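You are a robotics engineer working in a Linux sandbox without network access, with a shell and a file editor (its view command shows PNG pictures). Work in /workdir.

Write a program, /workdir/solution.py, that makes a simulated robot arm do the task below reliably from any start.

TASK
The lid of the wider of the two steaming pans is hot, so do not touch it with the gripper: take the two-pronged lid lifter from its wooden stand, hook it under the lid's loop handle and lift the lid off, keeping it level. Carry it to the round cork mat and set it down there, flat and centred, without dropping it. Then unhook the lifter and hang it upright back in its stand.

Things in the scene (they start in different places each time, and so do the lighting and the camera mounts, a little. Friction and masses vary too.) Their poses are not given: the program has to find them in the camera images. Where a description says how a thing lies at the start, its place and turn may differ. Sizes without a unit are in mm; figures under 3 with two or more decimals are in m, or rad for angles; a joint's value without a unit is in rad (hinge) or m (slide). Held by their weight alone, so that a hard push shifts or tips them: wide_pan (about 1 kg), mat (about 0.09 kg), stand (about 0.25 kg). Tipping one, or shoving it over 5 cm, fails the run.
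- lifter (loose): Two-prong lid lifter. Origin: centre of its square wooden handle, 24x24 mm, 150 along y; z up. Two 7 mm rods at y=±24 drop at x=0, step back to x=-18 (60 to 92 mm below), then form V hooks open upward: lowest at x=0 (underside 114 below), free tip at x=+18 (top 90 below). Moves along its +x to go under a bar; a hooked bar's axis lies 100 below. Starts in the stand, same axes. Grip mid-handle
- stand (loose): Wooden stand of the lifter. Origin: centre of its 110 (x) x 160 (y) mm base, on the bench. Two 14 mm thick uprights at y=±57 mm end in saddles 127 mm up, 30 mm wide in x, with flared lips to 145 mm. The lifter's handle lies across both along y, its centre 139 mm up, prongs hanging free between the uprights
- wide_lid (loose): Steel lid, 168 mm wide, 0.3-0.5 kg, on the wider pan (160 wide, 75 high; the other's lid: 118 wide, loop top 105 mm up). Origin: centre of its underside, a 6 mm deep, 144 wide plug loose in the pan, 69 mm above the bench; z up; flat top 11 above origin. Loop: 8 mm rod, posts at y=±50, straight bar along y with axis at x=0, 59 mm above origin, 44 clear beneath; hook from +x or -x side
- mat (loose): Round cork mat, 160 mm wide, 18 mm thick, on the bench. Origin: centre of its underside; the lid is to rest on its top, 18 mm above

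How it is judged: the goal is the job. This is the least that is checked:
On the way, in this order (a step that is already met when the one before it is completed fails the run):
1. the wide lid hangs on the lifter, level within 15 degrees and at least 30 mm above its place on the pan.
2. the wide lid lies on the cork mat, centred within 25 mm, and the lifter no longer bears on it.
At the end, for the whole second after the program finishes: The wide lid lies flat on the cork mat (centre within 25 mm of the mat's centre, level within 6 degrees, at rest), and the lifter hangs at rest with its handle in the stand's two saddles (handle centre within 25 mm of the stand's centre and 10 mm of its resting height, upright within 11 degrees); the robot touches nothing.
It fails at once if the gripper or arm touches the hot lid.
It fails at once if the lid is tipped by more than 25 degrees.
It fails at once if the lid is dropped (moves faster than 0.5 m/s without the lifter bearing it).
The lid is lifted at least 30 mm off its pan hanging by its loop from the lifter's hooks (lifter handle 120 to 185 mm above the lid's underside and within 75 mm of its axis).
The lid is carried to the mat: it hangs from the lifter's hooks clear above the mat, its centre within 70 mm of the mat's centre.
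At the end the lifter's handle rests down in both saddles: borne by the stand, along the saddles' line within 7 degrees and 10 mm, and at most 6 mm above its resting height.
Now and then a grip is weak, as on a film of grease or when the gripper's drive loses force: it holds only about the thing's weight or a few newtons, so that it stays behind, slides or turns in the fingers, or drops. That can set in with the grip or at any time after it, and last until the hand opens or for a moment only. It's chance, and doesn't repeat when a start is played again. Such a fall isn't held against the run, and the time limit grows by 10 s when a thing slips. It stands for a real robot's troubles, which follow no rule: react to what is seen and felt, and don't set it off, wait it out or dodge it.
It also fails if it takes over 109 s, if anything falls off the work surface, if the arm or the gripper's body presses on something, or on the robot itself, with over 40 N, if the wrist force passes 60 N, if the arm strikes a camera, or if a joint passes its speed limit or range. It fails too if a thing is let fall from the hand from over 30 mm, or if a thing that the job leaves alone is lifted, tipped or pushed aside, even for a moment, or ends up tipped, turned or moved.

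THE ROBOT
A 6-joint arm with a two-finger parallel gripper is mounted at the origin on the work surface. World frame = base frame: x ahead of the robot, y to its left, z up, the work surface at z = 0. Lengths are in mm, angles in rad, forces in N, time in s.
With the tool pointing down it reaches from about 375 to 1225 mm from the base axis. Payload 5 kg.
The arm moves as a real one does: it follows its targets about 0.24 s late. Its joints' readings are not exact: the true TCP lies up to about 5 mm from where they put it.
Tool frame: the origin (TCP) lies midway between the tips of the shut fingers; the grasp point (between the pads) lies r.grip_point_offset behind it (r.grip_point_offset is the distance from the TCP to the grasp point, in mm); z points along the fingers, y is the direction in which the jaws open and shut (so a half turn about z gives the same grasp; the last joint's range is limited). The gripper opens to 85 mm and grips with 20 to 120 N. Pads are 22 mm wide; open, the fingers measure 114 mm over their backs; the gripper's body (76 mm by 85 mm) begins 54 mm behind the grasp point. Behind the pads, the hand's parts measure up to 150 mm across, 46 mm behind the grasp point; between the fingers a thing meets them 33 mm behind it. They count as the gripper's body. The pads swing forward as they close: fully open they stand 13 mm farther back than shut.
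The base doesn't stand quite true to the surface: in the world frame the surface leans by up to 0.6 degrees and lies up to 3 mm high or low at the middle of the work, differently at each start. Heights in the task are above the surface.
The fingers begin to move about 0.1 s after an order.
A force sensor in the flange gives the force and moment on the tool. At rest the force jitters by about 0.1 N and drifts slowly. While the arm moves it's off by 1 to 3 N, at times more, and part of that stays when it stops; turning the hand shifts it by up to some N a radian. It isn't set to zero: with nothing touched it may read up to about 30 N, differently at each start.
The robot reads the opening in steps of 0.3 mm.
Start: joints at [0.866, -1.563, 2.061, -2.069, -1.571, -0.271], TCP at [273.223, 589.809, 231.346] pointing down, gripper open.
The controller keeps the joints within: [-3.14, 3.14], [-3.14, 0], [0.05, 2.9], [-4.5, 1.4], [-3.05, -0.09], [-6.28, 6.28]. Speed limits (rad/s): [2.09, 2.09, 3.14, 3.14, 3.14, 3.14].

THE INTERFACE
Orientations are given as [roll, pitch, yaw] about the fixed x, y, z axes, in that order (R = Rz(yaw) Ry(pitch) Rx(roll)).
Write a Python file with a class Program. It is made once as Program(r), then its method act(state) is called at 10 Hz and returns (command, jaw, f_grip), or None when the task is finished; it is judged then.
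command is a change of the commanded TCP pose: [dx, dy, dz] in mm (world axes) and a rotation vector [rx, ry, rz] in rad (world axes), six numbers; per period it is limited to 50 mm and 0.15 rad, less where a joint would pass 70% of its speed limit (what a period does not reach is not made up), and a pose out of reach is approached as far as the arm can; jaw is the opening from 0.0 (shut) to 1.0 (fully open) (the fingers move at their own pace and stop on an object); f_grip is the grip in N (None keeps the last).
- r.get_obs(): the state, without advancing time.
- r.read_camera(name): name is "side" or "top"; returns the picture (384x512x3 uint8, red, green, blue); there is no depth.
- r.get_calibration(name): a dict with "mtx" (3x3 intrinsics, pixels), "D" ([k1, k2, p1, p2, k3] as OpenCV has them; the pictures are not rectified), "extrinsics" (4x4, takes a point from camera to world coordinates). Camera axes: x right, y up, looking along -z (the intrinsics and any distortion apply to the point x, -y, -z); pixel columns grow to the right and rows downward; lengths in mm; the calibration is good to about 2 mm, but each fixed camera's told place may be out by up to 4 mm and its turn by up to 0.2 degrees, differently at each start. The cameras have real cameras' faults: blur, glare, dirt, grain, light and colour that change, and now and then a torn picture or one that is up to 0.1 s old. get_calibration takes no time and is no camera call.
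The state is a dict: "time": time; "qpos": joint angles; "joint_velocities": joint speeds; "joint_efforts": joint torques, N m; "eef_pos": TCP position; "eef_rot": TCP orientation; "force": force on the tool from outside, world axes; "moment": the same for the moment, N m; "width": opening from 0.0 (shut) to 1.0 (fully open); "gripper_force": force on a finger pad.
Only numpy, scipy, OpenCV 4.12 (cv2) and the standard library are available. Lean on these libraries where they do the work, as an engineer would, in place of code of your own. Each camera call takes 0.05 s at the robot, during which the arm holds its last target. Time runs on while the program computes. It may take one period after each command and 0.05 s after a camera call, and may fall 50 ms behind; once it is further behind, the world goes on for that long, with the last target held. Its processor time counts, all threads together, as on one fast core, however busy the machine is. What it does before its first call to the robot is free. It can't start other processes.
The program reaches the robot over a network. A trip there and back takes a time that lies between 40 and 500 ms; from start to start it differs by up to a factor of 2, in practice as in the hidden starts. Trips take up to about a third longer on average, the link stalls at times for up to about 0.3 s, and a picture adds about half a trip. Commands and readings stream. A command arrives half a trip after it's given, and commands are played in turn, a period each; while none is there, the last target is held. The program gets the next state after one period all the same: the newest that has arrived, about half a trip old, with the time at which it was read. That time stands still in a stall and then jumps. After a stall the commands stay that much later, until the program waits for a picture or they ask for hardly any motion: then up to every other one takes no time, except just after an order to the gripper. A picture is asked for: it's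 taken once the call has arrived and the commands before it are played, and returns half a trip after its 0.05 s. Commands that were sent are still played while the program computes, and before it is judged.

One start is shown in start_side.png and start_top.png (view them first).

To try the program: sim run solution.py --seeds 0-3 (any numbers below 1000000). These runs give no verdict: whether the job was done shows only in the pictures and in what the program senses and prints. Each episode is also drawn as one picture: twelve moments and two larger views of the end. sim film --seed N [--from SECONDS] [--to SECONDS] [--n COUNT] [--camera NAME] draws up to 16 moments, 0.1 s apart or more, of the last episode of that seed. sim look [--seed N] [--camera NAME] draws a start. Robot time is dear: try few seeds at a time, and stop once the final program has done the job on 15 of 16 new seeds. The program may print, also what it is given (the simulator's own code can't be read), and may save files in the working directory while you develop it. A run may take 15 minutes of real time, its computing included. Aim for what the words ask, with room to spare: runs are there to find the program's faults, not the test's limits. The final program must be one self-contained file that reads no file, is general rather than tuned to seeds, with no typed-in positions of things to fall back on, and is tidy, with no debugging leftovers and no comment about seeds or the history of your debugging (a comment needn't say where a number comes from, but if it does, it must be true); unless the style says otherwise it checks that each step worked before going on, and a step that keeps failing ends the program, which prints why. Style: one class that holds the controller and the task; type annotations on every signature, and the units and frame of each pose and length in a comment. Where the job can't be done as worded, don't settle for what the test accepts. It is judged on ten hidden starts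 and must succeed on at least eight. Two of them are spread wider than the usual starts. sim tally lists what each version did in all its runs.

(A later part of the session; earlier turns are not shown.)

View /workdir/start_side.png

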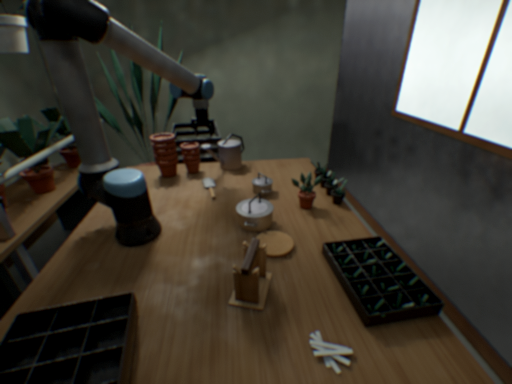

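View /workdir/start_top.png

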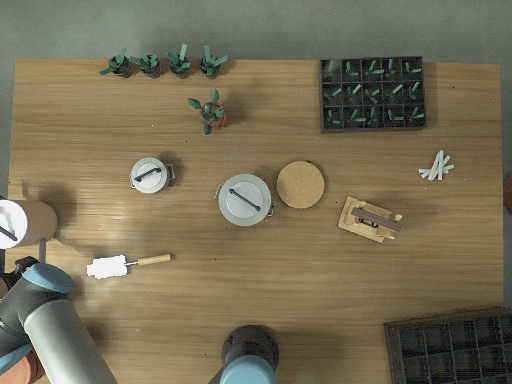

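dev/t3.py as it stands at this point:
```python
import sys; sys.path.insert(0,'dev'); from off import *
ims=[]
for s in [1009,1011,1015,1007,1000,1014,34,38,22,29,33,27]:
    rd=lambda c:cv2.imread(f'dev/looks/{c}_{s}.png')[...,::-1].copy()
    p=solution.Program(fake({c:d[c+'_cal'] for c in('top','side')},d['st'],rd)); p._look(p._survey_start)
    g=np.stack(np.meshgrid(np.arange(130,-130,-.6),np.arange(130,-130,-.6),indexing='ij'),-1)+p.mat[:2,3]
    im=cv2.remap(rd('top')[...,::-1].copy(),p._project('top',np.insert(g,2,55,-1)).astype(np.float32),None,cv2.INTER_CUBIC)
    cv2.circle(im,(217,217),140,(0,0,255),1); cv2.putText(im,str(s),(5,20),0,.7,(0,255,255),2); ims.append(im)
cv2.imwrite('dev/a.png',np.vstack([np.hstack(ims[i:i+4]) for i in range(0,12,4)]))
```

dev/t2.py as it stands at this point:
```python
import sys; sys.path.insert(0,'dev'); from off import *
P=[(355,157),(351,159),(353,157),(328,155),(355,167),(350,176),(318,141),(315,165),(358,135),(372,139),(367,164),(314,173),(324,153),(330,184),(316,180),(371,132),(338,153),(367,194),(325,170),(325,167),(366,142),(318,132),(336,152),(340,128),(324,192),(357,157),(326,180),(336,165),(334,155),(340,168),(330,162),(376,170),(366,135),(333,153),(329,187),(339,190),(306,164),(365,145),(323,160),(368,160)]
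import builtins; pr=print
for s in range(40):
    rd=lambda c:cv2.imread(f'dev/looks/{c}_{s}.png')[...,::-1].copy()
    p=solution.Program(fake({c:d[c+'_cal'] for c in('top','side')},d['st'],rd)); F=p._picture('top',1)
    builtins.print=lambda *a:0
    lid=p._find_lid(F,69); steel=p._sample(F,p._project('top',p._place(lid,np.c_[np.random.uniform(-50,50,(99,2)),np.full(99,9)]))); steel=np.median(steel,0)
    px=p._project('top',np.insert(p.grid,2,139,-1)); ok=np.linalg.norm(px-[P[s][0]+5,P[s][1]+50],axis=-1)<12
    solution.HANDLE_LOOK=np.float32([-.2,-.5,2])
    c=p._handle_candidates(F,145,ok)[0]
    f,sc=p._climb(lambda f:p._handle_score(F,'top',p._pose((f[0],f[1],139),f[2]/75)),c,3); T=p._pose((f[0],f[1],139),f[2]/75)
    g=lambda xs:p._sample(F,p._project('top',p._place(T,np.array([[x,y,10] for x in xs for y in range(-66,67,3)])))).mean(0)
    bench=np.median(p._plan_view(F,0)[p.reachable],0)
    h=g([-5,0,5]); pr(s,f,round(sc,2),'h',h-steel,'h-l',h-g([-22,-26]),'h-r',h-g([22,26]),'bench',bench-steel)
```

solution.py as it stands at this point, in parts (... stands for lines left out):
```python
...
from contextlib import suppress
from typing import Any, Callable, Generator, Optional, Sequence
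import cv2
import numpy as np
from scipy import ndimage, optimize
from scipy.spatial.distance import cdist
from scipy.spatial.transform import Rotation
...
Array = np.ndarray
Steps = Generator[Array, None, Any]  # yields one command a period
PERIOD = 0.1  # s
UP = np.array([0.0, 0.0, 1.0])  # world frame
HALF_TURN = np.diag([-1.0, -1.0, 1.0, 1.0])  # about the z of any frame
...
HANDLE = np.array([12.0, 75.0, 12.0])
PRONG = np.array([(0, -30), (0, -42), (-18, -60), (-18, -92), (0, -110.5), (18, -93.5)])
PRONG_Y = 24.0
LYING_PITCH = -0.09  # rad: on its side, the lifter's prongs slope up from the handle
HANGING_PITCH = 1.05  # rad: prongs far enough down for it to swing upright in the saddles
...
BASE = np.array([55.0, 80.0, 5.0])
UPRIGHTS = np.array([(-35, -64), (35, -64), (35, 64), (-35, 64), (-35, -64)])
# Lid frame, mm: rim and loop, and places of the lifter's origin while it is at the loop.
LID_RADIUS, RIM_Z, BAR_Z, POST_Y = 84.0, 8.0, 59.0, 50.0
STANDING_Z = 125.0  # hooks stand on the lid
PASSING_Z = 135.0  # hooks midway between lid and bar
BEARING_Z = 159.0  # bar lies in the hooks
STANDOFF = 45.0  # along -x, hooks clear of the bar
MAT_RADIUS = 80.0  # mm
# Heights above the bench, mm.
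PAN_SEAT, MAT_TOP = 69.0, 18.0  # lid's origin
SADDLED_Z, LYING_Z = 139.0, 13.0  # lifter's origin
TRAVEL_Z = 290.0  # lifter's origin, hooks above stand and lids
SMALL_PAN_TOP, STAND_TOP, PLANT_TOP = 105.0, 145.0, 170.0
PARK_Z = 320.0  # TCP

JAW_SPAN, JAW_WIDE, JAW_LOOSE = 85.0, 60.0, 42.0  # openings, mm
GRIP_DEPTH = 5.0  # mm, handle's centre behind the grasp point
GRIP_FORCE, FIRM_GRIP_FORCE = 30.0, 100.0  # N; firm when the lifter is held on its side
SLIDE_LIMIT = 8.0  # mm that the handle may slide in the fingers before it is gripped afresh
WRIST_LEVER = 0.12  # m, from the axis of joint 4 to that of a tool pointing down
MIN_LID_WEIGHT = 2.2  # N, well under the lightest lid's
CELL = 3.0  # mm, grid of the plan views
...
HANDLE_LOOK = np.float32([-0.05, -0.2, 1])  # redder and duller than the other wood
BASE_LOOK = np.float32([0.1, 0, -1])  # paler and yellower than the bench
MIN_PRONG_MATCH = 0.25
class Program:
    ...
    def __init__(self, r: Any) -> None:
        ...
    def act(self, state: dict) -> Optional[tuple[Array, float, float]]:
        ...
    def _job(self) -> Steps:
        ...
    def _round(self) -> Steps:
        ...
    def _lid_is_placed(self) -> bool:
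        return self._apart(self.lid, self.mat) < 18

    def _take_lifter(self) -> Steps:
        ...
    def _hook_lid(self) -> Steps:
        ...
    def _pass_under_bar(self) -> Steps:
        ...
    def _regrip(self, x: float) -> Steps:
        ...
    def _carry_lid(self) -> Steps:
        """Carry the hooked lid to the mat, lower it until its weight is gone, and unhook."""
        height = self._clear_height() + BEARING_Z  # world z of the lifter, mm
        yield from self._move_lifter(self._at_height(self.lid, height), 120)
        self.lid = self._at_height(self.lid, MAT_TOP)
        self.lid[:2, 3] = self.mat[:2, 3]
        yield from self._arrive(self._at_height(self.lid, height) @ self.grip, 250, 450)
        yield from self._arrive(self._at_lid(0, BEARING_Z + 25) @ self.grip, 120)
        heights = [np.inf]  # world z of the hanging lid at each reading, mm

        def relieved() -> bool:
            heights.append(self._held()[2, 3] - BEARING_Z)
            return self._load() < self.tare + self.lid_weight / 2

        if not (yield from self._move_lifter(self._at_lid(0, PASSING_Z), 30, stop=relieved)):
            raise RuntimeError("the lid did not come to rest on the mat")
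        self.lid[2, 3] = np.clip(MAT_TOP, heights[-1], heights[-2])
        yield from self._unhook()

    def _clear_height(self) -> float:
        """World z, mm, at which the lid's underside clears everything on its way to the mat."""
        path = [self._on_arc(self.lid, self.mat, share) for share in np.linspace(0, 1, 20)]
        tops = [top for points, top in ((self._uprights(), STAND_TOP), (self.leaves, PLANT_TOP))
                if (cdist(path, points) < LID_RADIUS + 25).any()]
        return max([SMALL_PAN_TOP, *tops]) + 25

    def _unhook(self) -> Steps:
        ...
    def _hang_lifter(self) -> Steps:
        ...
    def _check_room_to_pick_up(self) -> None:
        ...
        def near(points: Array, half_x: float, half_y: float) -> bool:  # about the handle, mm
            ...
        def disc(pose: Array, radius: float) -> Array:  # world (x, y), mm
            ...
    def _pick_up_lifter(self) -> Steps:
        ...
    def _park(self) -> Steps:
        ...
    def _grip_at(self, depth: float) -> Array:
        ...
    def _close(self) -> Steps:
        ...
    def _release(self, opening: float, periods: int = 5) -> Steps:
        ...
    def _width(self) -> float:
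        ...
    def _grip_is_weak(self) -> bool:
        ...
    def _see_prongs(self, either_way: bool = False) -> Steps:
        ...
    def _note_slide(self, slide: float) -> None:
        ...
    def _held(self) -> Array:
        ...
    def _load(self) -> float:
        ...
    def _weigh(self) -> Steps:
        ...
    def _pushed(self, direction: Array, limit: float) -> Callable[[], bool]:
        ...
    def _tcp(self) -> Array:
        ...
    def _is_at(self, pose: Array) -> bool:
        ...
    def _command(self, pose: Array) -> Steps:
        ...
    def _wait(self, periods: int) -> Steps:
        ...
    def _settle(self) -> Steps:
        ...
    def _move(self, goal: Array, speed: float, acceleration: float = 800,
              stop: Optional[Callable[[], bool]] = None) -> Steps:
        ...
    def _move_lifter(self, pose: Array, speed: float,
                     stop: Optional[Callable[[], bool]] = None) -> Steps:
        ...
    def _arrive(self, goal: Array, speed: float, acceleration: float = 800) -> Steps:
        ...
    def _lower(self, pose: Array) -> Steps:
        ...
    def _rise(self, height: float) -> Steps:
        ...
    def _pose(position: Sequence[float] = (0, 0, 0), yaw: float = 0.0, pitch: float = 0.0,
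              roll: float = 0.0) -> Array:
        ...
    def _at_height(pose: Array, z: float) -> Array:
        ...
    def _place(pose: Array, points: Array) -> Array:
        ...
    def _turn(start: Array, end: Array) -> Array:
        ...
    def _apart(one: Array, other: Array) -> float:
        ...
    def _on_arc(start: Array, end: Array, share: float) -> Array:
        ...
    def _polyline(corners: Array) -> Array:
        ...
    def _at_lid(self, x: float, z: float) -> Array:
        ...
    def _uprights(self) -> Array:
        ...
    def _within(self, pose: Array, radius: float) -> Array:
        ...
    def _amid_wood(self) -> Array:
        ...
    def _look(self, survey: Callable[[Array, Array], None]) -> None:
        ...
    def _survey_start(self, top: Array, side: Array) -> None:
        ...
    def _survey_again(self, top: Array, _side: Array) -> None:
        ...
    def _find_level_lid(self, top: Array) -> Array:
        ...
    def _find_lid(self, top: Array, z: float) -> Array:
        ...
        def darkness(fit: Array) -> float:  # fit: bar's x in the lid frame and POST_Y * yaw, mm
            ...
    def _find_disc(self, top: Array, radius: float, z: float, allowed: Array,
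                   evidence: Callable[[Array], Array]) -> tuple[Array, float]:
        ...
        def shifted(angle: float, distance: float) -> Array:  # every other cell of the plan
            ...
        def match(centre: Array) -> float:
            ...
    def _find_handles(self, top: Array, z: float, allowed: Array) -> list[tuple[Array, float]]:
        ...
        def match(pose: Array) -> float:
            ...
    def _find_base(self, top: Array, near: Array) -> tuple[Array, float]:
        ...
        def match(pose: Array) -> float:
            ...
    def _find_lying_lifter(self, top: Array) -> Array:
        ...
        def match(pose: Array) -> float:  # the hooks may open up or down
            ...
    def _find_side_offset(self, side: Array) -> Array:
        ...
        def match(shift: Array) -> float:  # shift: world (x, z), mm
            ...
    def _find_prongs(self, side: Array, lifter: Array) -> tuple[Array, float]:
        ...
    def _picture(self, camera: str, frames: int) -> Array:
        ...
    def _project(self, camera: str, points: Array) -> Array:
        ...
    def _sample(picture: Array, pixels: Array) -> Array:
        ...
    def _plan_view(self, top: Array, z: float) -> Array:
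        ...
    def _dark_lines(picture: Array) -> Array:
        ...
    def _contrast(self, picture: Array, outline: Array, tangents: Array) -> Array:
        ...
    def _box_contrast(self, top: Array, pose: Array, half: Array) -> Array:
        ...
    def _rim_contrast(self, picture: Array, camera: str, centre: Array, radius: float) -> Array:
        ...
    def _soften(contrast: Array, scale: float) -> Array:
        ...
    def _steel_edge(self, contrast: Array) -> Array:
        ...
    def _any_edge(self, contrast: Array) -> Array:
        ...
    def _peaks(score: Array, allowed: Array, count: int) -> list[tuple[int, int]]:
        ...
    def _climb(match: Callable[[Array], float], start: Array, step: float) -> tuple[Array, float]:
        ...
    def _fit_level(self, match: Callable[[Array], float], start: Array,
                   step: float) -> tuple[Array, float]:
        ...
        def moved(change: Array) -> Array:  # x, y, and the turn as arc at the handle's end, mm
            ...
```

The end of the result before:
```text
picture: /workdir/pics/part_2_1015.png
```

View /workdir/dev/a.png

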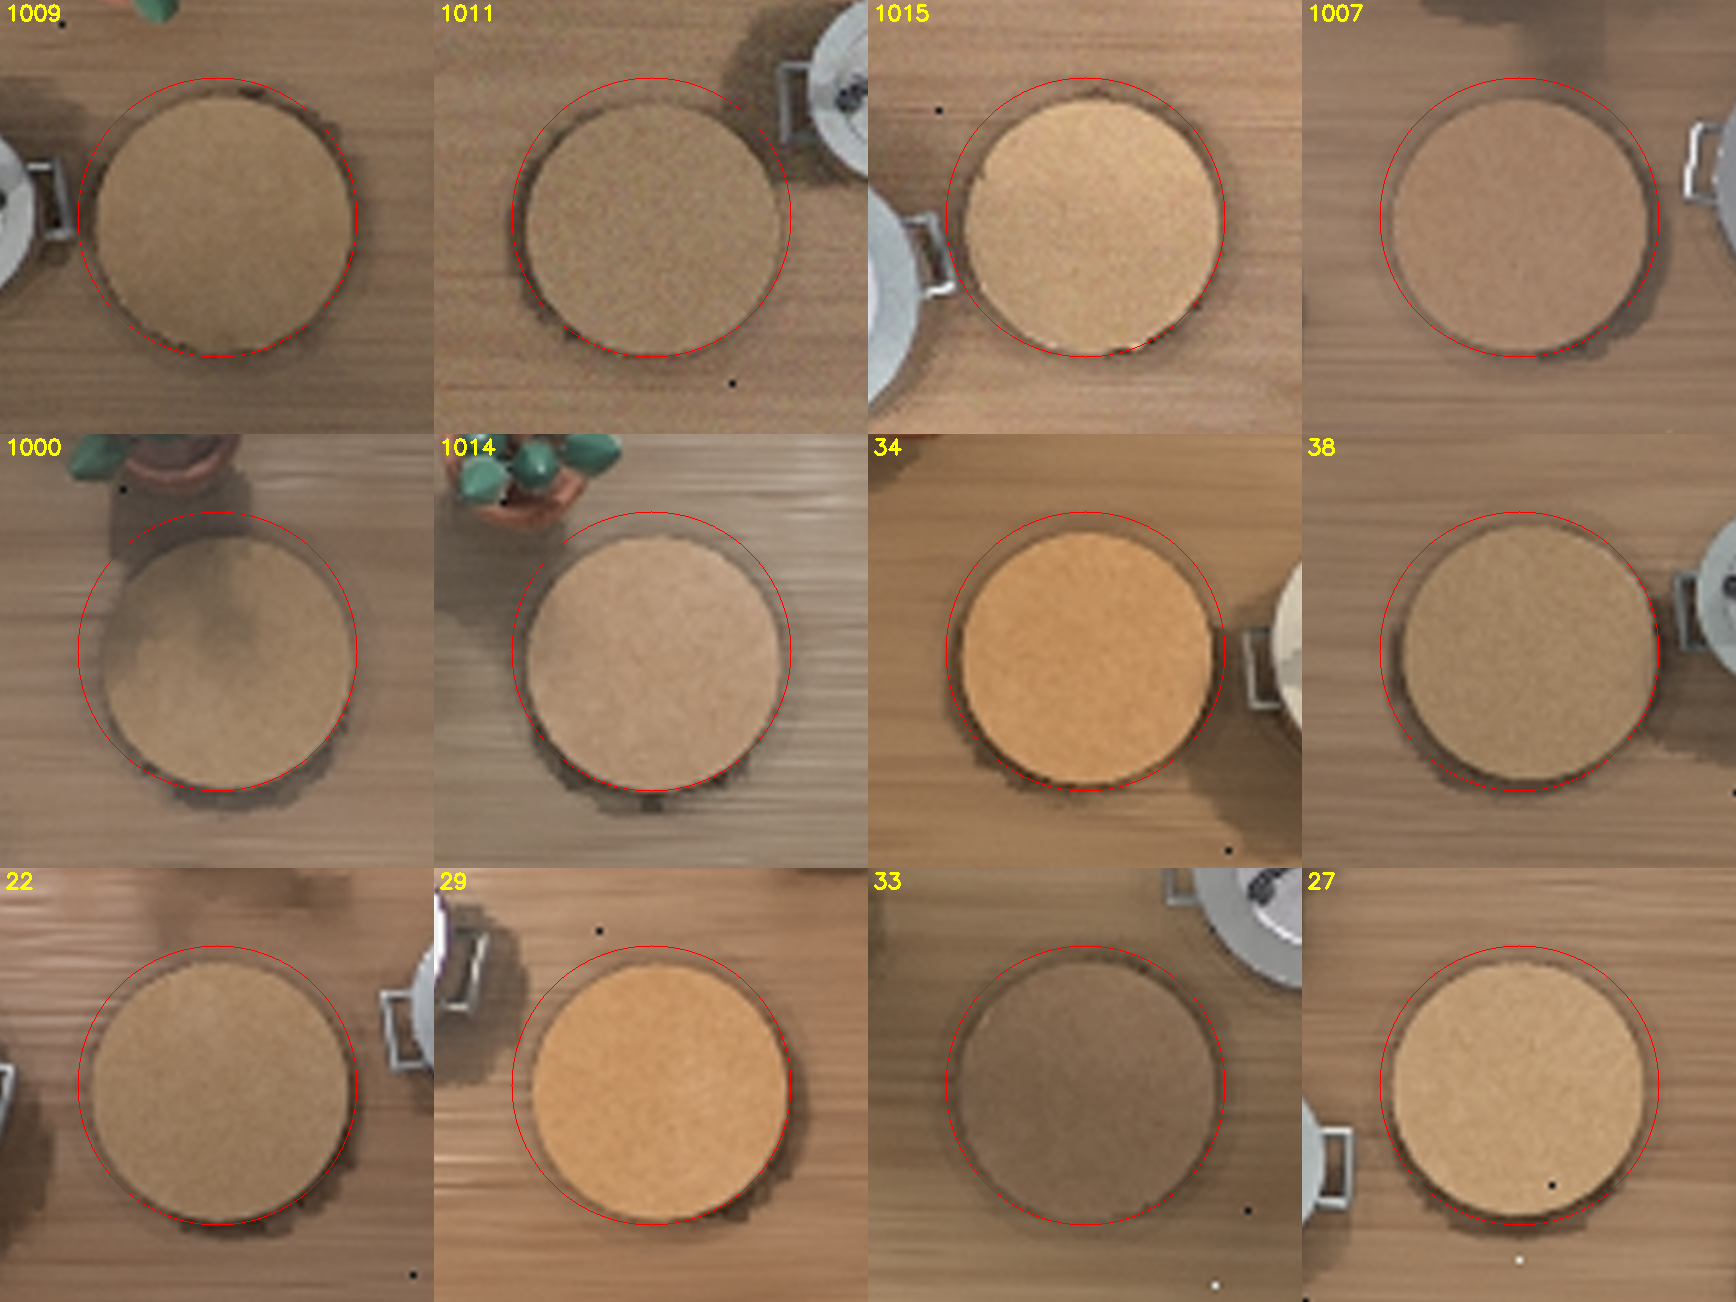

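```bash
cd /workdir; python3 - <<'E'
s=open('solution.py').read()
def rep(a,b):
    global s
    assert s.count(a)==1,a
    s=s.replace(a,b)
rep("""        self.lid[:2, 3] = self.mat[:2, 3]
""","""        self.lid[:2, 3] = self._landing_spot()
""")
rep("""    def _clear_height(self)""","""    def _landing_spot(self) -> Array:
        \"\"\"World (x, y), mm: the mat's centre, moved a little away from a pan that crowds it.\"\"\"
        room = LID_RADIUS + PAN_HANDLE_REACH + LANDING_LEEWAY  # mm, wanted round the spot
        ring = self._within(self.mat, room) & ~self._within(self.mat, LID_RADIUS)
        things = self.grid[ring & ~self.wooden]
        if not len(things):
            return self.mat[:2, 3]
        spots = self.grid[self._within(self.mat, LANDING_LEEWAY)]
        off_centre = np.linalg.norm(spots - self.mat[:2, 3], axis=1)
        return spots[np.argmax(np.minimum(cdist(spots, things).min(1), room) - off_centre / 3)]

    def _clear_height(self)""")
rep("""MAT_RADIUS = 80.0  # mm
""","""MAT_RADIUS = 80.0  # mm
PAN_HANDLE_REACH = 28.0  # mm that a pan's thin side handles stick out beyond its lid
LANDING_LEEWAY = 8.0  # mm that the lid may be set off the mat's centre to keep clear of them
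""")
rep("self._apart(self.lid, self.mat) < 18","self._apart(self.lid, self.mat) < 20")
open('solution.py','w').write(s)
s=open('dev/t3.py').read()
s=s.replace("cv2.circle(im,(217,217),140,","o=p._landing_spot()-p.mat[:2,3]; print(s,o); cv2.circle(im,(int(217-o[1]/.6),int(217-o[0]/.6)),140,")
s+='''
r=[]
for s in range(40):
    rd=lambda c:cv2.imread(f'dev/looks/{c}_{s}.png')[...,::-1].copy()
    p=solution.Program(fake({c:d[c+'_cal'] for c in('top','side')},d['st'],rd)); p._look(p._survey_start); r.append(np.linalg.norm(p._landing_spot()-p.mat[:2,3]))
print(np.round(r))
'''
open('dev/t3.py','w').write(s)
E
python3 dev/t3.py; awk 'length>100{print FILENAME": "FNR}' solution.py
```

View /workdir/dev/a.png

```text
1009 [ 1.25 -6.22]
1011 [-3.98  6.85]
1015 [ 3.61 -5.56]
1007 [-1.26  7.46]
1000 [0. 0.]
1014 [-6.96  1.14]
34 [0.18 5.49]
38 [-3.49  5.22]
22 [0. 0.]
29 [-3.91 -5.29]
33 [-0.45  2.81]
27 [0. 0.]
[7. 0. 0. 0. 0. 0. 0. 0. 0. 0. 0. 8. 0. 0. 0. 0. 4. 0. 8. 0. 0. 0. 0. 8. 0. 0. 0. 0. 0. 7. 0. 0. 0. 3. 5. 0. 0. 0. 6. 0.]
```

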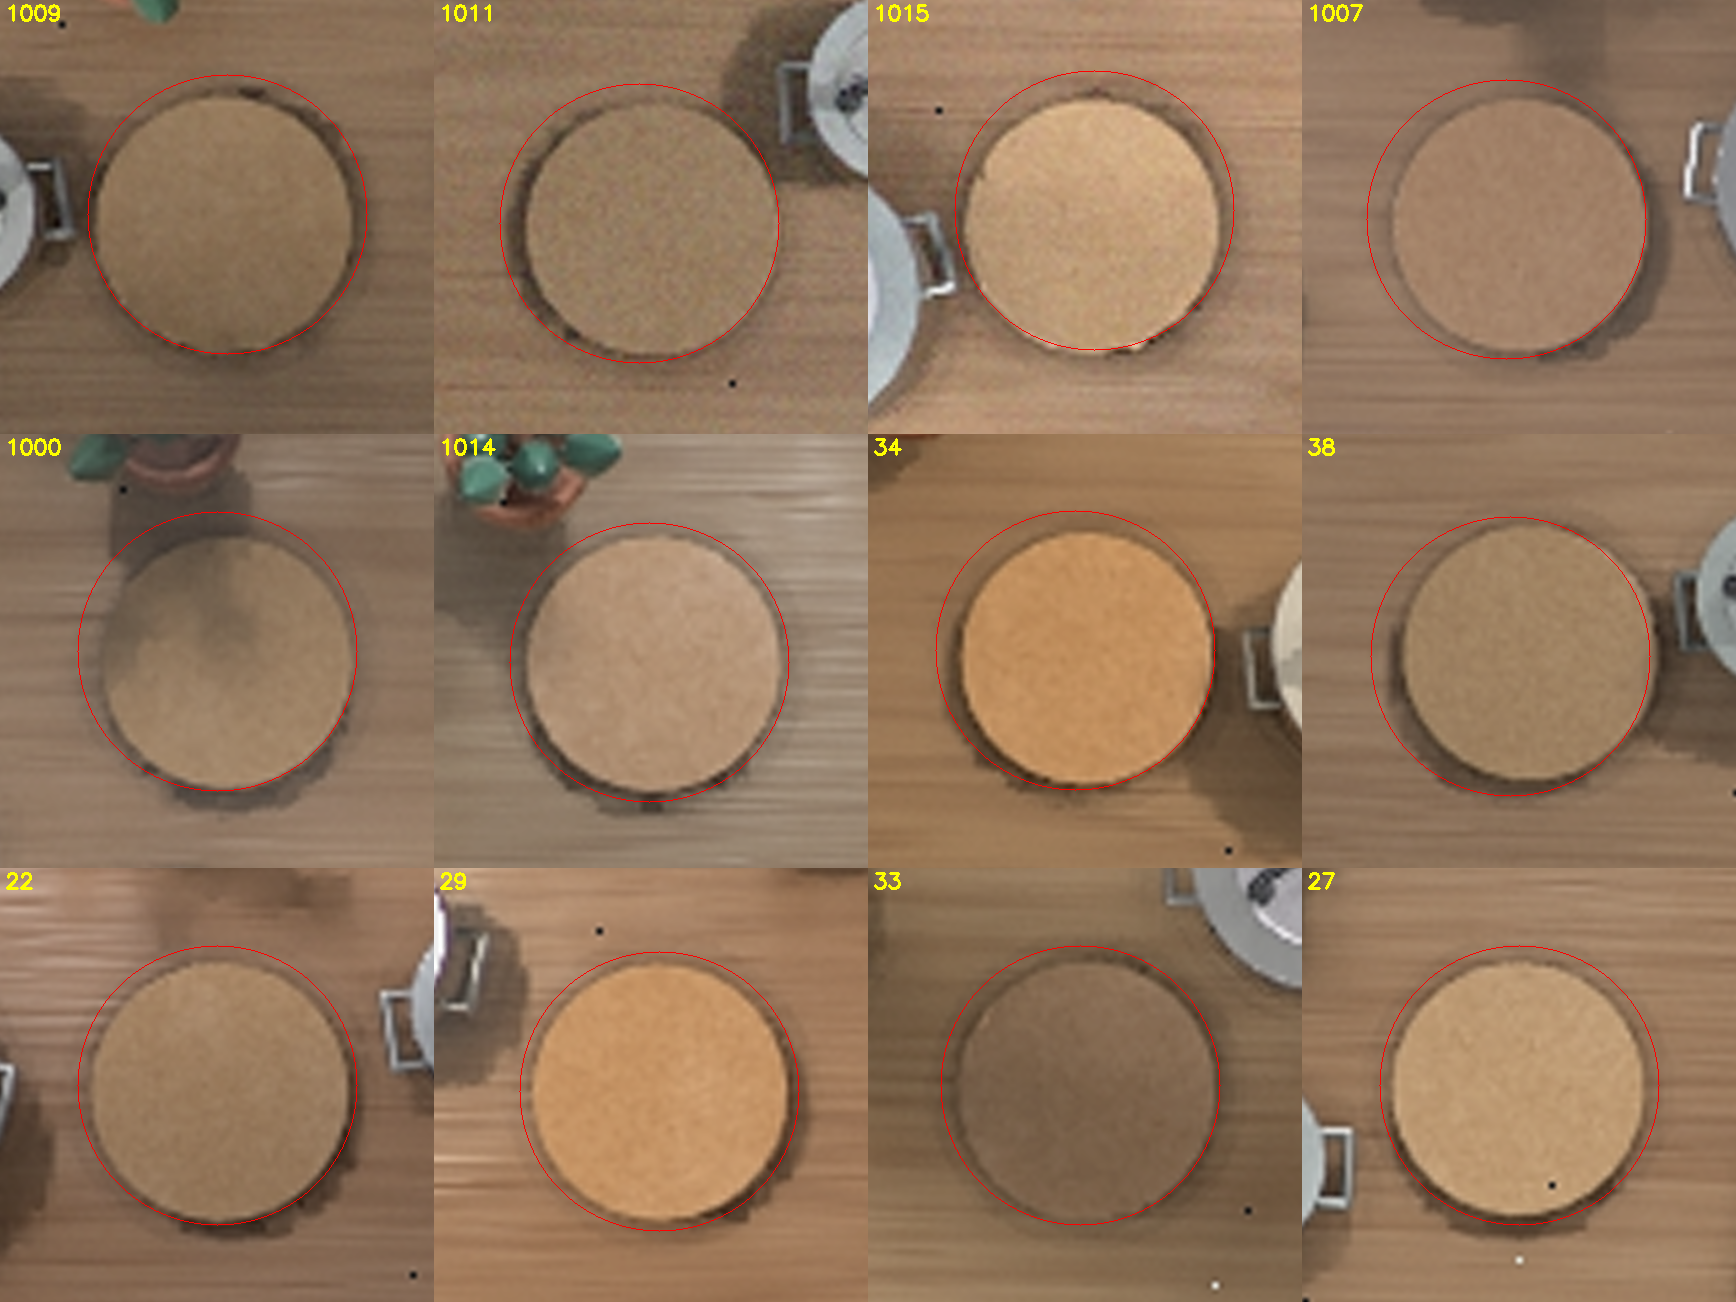

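```bash
cd /workdir; for r in 2000-2007 2008-2015; do sim run solution.py --seeds $r | sed -E 's/\(forces.*limit\)//' | grep -vE "drawn|printed:"; done; sim tally; python3 -c "
import cv2,glob,numpy as np
ims=[]
for s in range(2000,2016):
    a=cv2.imread(glob.glob(f'pics/film_*_{s}.png')[0]); im=np.hstack([cv2.resize(a[780:980,110:490],None,fx=1.6,fy=1.6,interpolation=cv2.INTER_CUBIC),cv2.resize(a[865:1050,815:1000],(320,320),interpolation=cv2.INTER_CUBIC)]); cv2.putText(im,str(s),(5,20),0,.7,(0,255,255),2); ims.append(im)
for k,n in enumerate('ab'): cv2.imwrite(f'dev/{n}.png',np.vstack([np.hstack(ims[i:i+2]) for i in range(8*k,8*k+8,2)]))"
```

View /workdir/dev/a.png

View /workdir/dev/b.png

```text
seed 2000: ran (47.77 s, 1.31 s of it while the program computed)
  peaks : {'wrist_N': 6.32, 'joint_speed': 0.34}
    Done: the lid lies on the mat and the lifter hangs in its stand.
seed 2001: ran (48.06 s, 1.37 s of it while the program computed)
  peaks : {'wrist_N': 7.75, 'joint_speed': 0.36}
    Done: the lid lies on the mat and the lifter hangs in its stand.
seed 2002: ran (6.62 s, 0.47 s of it while the program computed)
  peaks : {'wrist_N': 0.03, 'joint_speed': 0.0}
    Giving up: the wide lid is not to be seen.
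seed 2003: ran (51.75 s, 1.23 s of it while the program computed)
  peaks : {'wrist_N': 6.63, 'joint_speed': 0.33}
    Done: the lid lies on the mat and the lifter hangs in its stand.
seed 2004: ran (46.63 s, 1.23 s of it while the program computed)
  peaks : {'wrist_N': 8.19, 'joint_speed': 0.34}
    Done: the lid lies on the mat and the lifter hangs in its stand.
seed 2005: ran (47.73 s, 1.25 s of it while the program computed)
  peaks : {'wrist_N': 6.66, 'joint_speed': 0.34}
    Done: the lid lies on the mat and the lifter hangs in its stand.
seed 2006: ran (46.31 s, 1.22 s of it while the program computed)
  peaks : {'wrist_N': 6.9, 'joint_speed': 0.35}
    Done: the lid lies on the mat and the lifter hangs in its stand.
seed 2007: ran (49.52 s, 1.24 s of it while the program computed)
  peaks : {'wrist_N': 6.68, 'joint_speed': 0.41}
    Done: the lid lies on the mat and the lifter hangs in its stand.
8 run
seed 2008: ran (47.23 s, 1.36 s of it while the program computed)
  peaks : {'wrist_N': 7.79, 'joint_speed': 0.34}
    Done: the lid lies on the mat and the lifter hangs in its stand.
seed 2009: ran (50.76 s, 1.32 s of it while the program computed)
  peaks : {'wrist_N': 7.23, 'joint_speed': 0.32}
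    Done: the lid lies on the mat and the lifter hangs in its stand.
seed 2010: ran (45.8 s, 1.29 s of it while the program computed)
  peaks : {'wrist_N': 7.49, 'joint_speed': 0.32}
    Done: the lid lies on the mat and the lifter hangs in its stand.
seed 2011: ran (48.69 s, 1.43 s of it while the program computed)
  peaks : {'wrist_N': 6.8, 'joint_speed': 0.31}
    Done: the lid lies on the mat and the lifter hangs in its stand.
seed 2012: ran (50.53 s, 1.38 s of it while the program computed)
  peaks : {'wrist_N': 6.28, 'joint_speed': 0.34}
    Done: the lid lies on the mat and the lifter hangs in its stand.
seed 2013: ran (48.71 s, 1.23 s of it while the program computed)
  peaks : {'wrist_N': 6.91, 'joint_speed': 0.33}
    Done: the lid lies on the mat and the lifter hangs in its stand.
seed 2014: ran (44.78 s, 1.28 s of it while the program computed)
  peaks : {'wrist_N': 7.56, 'joint_speed': 0.33}
    Done: the lid lies on the mat and the lifter hangs in its stand.
seed 2015: ran (50.2 s, 1.32 s of it while the program computed)
  peaks : {'wrist_N': 6.92, 'joint_speed': 0.34}
    Done: the lid lies on the mat and the lifter hangs in its stand.
8 run
versions 1-4: 10 runs
version 5, dev/dbg.py: 2 runs, on seeds 7,10; peak wrist force 7 N, highest fall 105 mm, largest shift of a thing to be left alone 0 mm
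version 6, dev/dbg.py: 8 runs, on seeds 11-18; peak wrist force 8 N, highest fall 4 mm, largest shift of a thing to be left alone 0 mm
version 7, dev/dbg.py: 4 runs, on seeds 20-23; peak wrist force 6 N, highest fall 128 mm, largest shift of a thing to be left alone 46 mm
version 8, dev/dbg.py: 1 runs, on seeds 4; peak wrist force 7 N, highest fall 1 mm, largest shift of a thing to be left alone 0 mm
version 9, dev/dbg.py: 1 runs, on seeds 12; peak wrist force 8 N, highest fall 1 mm, largest shift of a thing to be left alone 0 mm
version 10, dev/dbg.py: 1 runs, on seeds 4; peak wrist force 5 N, highest fall 147 mm, largest shift of a thing to be left alone 0 mm
version 11, dev/dbg.py: 1 runs, on seeds 12; peak wrist force 3 N, highest fall 71 mm, largest shift of a thing to be left alone 0 mm
version 12, dev/dbg.py: 1 runs, on seeds 4; peak wrist force 11 N, highest fall 107 mm, largest shift of a thing to be left alone 3 mm
version 13, dev/dbg.py: 1 runs, on seeds 12; peak wrist force 8 N, highest fall 2 mm, largest shift of a thing to be left alone 0 mm
version 14, dev/dbg.py: 1 runs, on seeds 25; peak wrist force 7 N, highest fall 1 mm, largest shift of a thing to be left alone 0 mm
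version 15, solution.py: 16 runs, on seeds 1000-1015; peak wrist force 8 N, highest fall 4 mm, largest shift of a thing to be left alone 0 mm
version 16, solution.py as it stands: 16 runs, on seeds 2000-2015; peak wrist force 8 N, highest fall 2 mm, largest shift of a thing to be left alone 0 mm
Traceback (most recent call last):
  File "<string>", line 5, in <module>
    a=cv2.imread(glob.glob(f'pics/film_*_{s}.png')[0]); im=np.hstack([cv2.resize(a[780:980,110:490],None,fx=1.6,fy=1.6,interpolation=cv2.INTER_CUBIC),cv2.resize(a[865:1050,815:1000],(320,320),interpolation=cv2.INTER_CUBIC)]); cv2.putText(im,str(s),(5,20),0,.7,(0,255,255),2); ims.append(im)
                 ~~~~~~~~~~~~~~~~~~~~~~~~~~~~~~~~~^^^
IndexError: list index out of range
```

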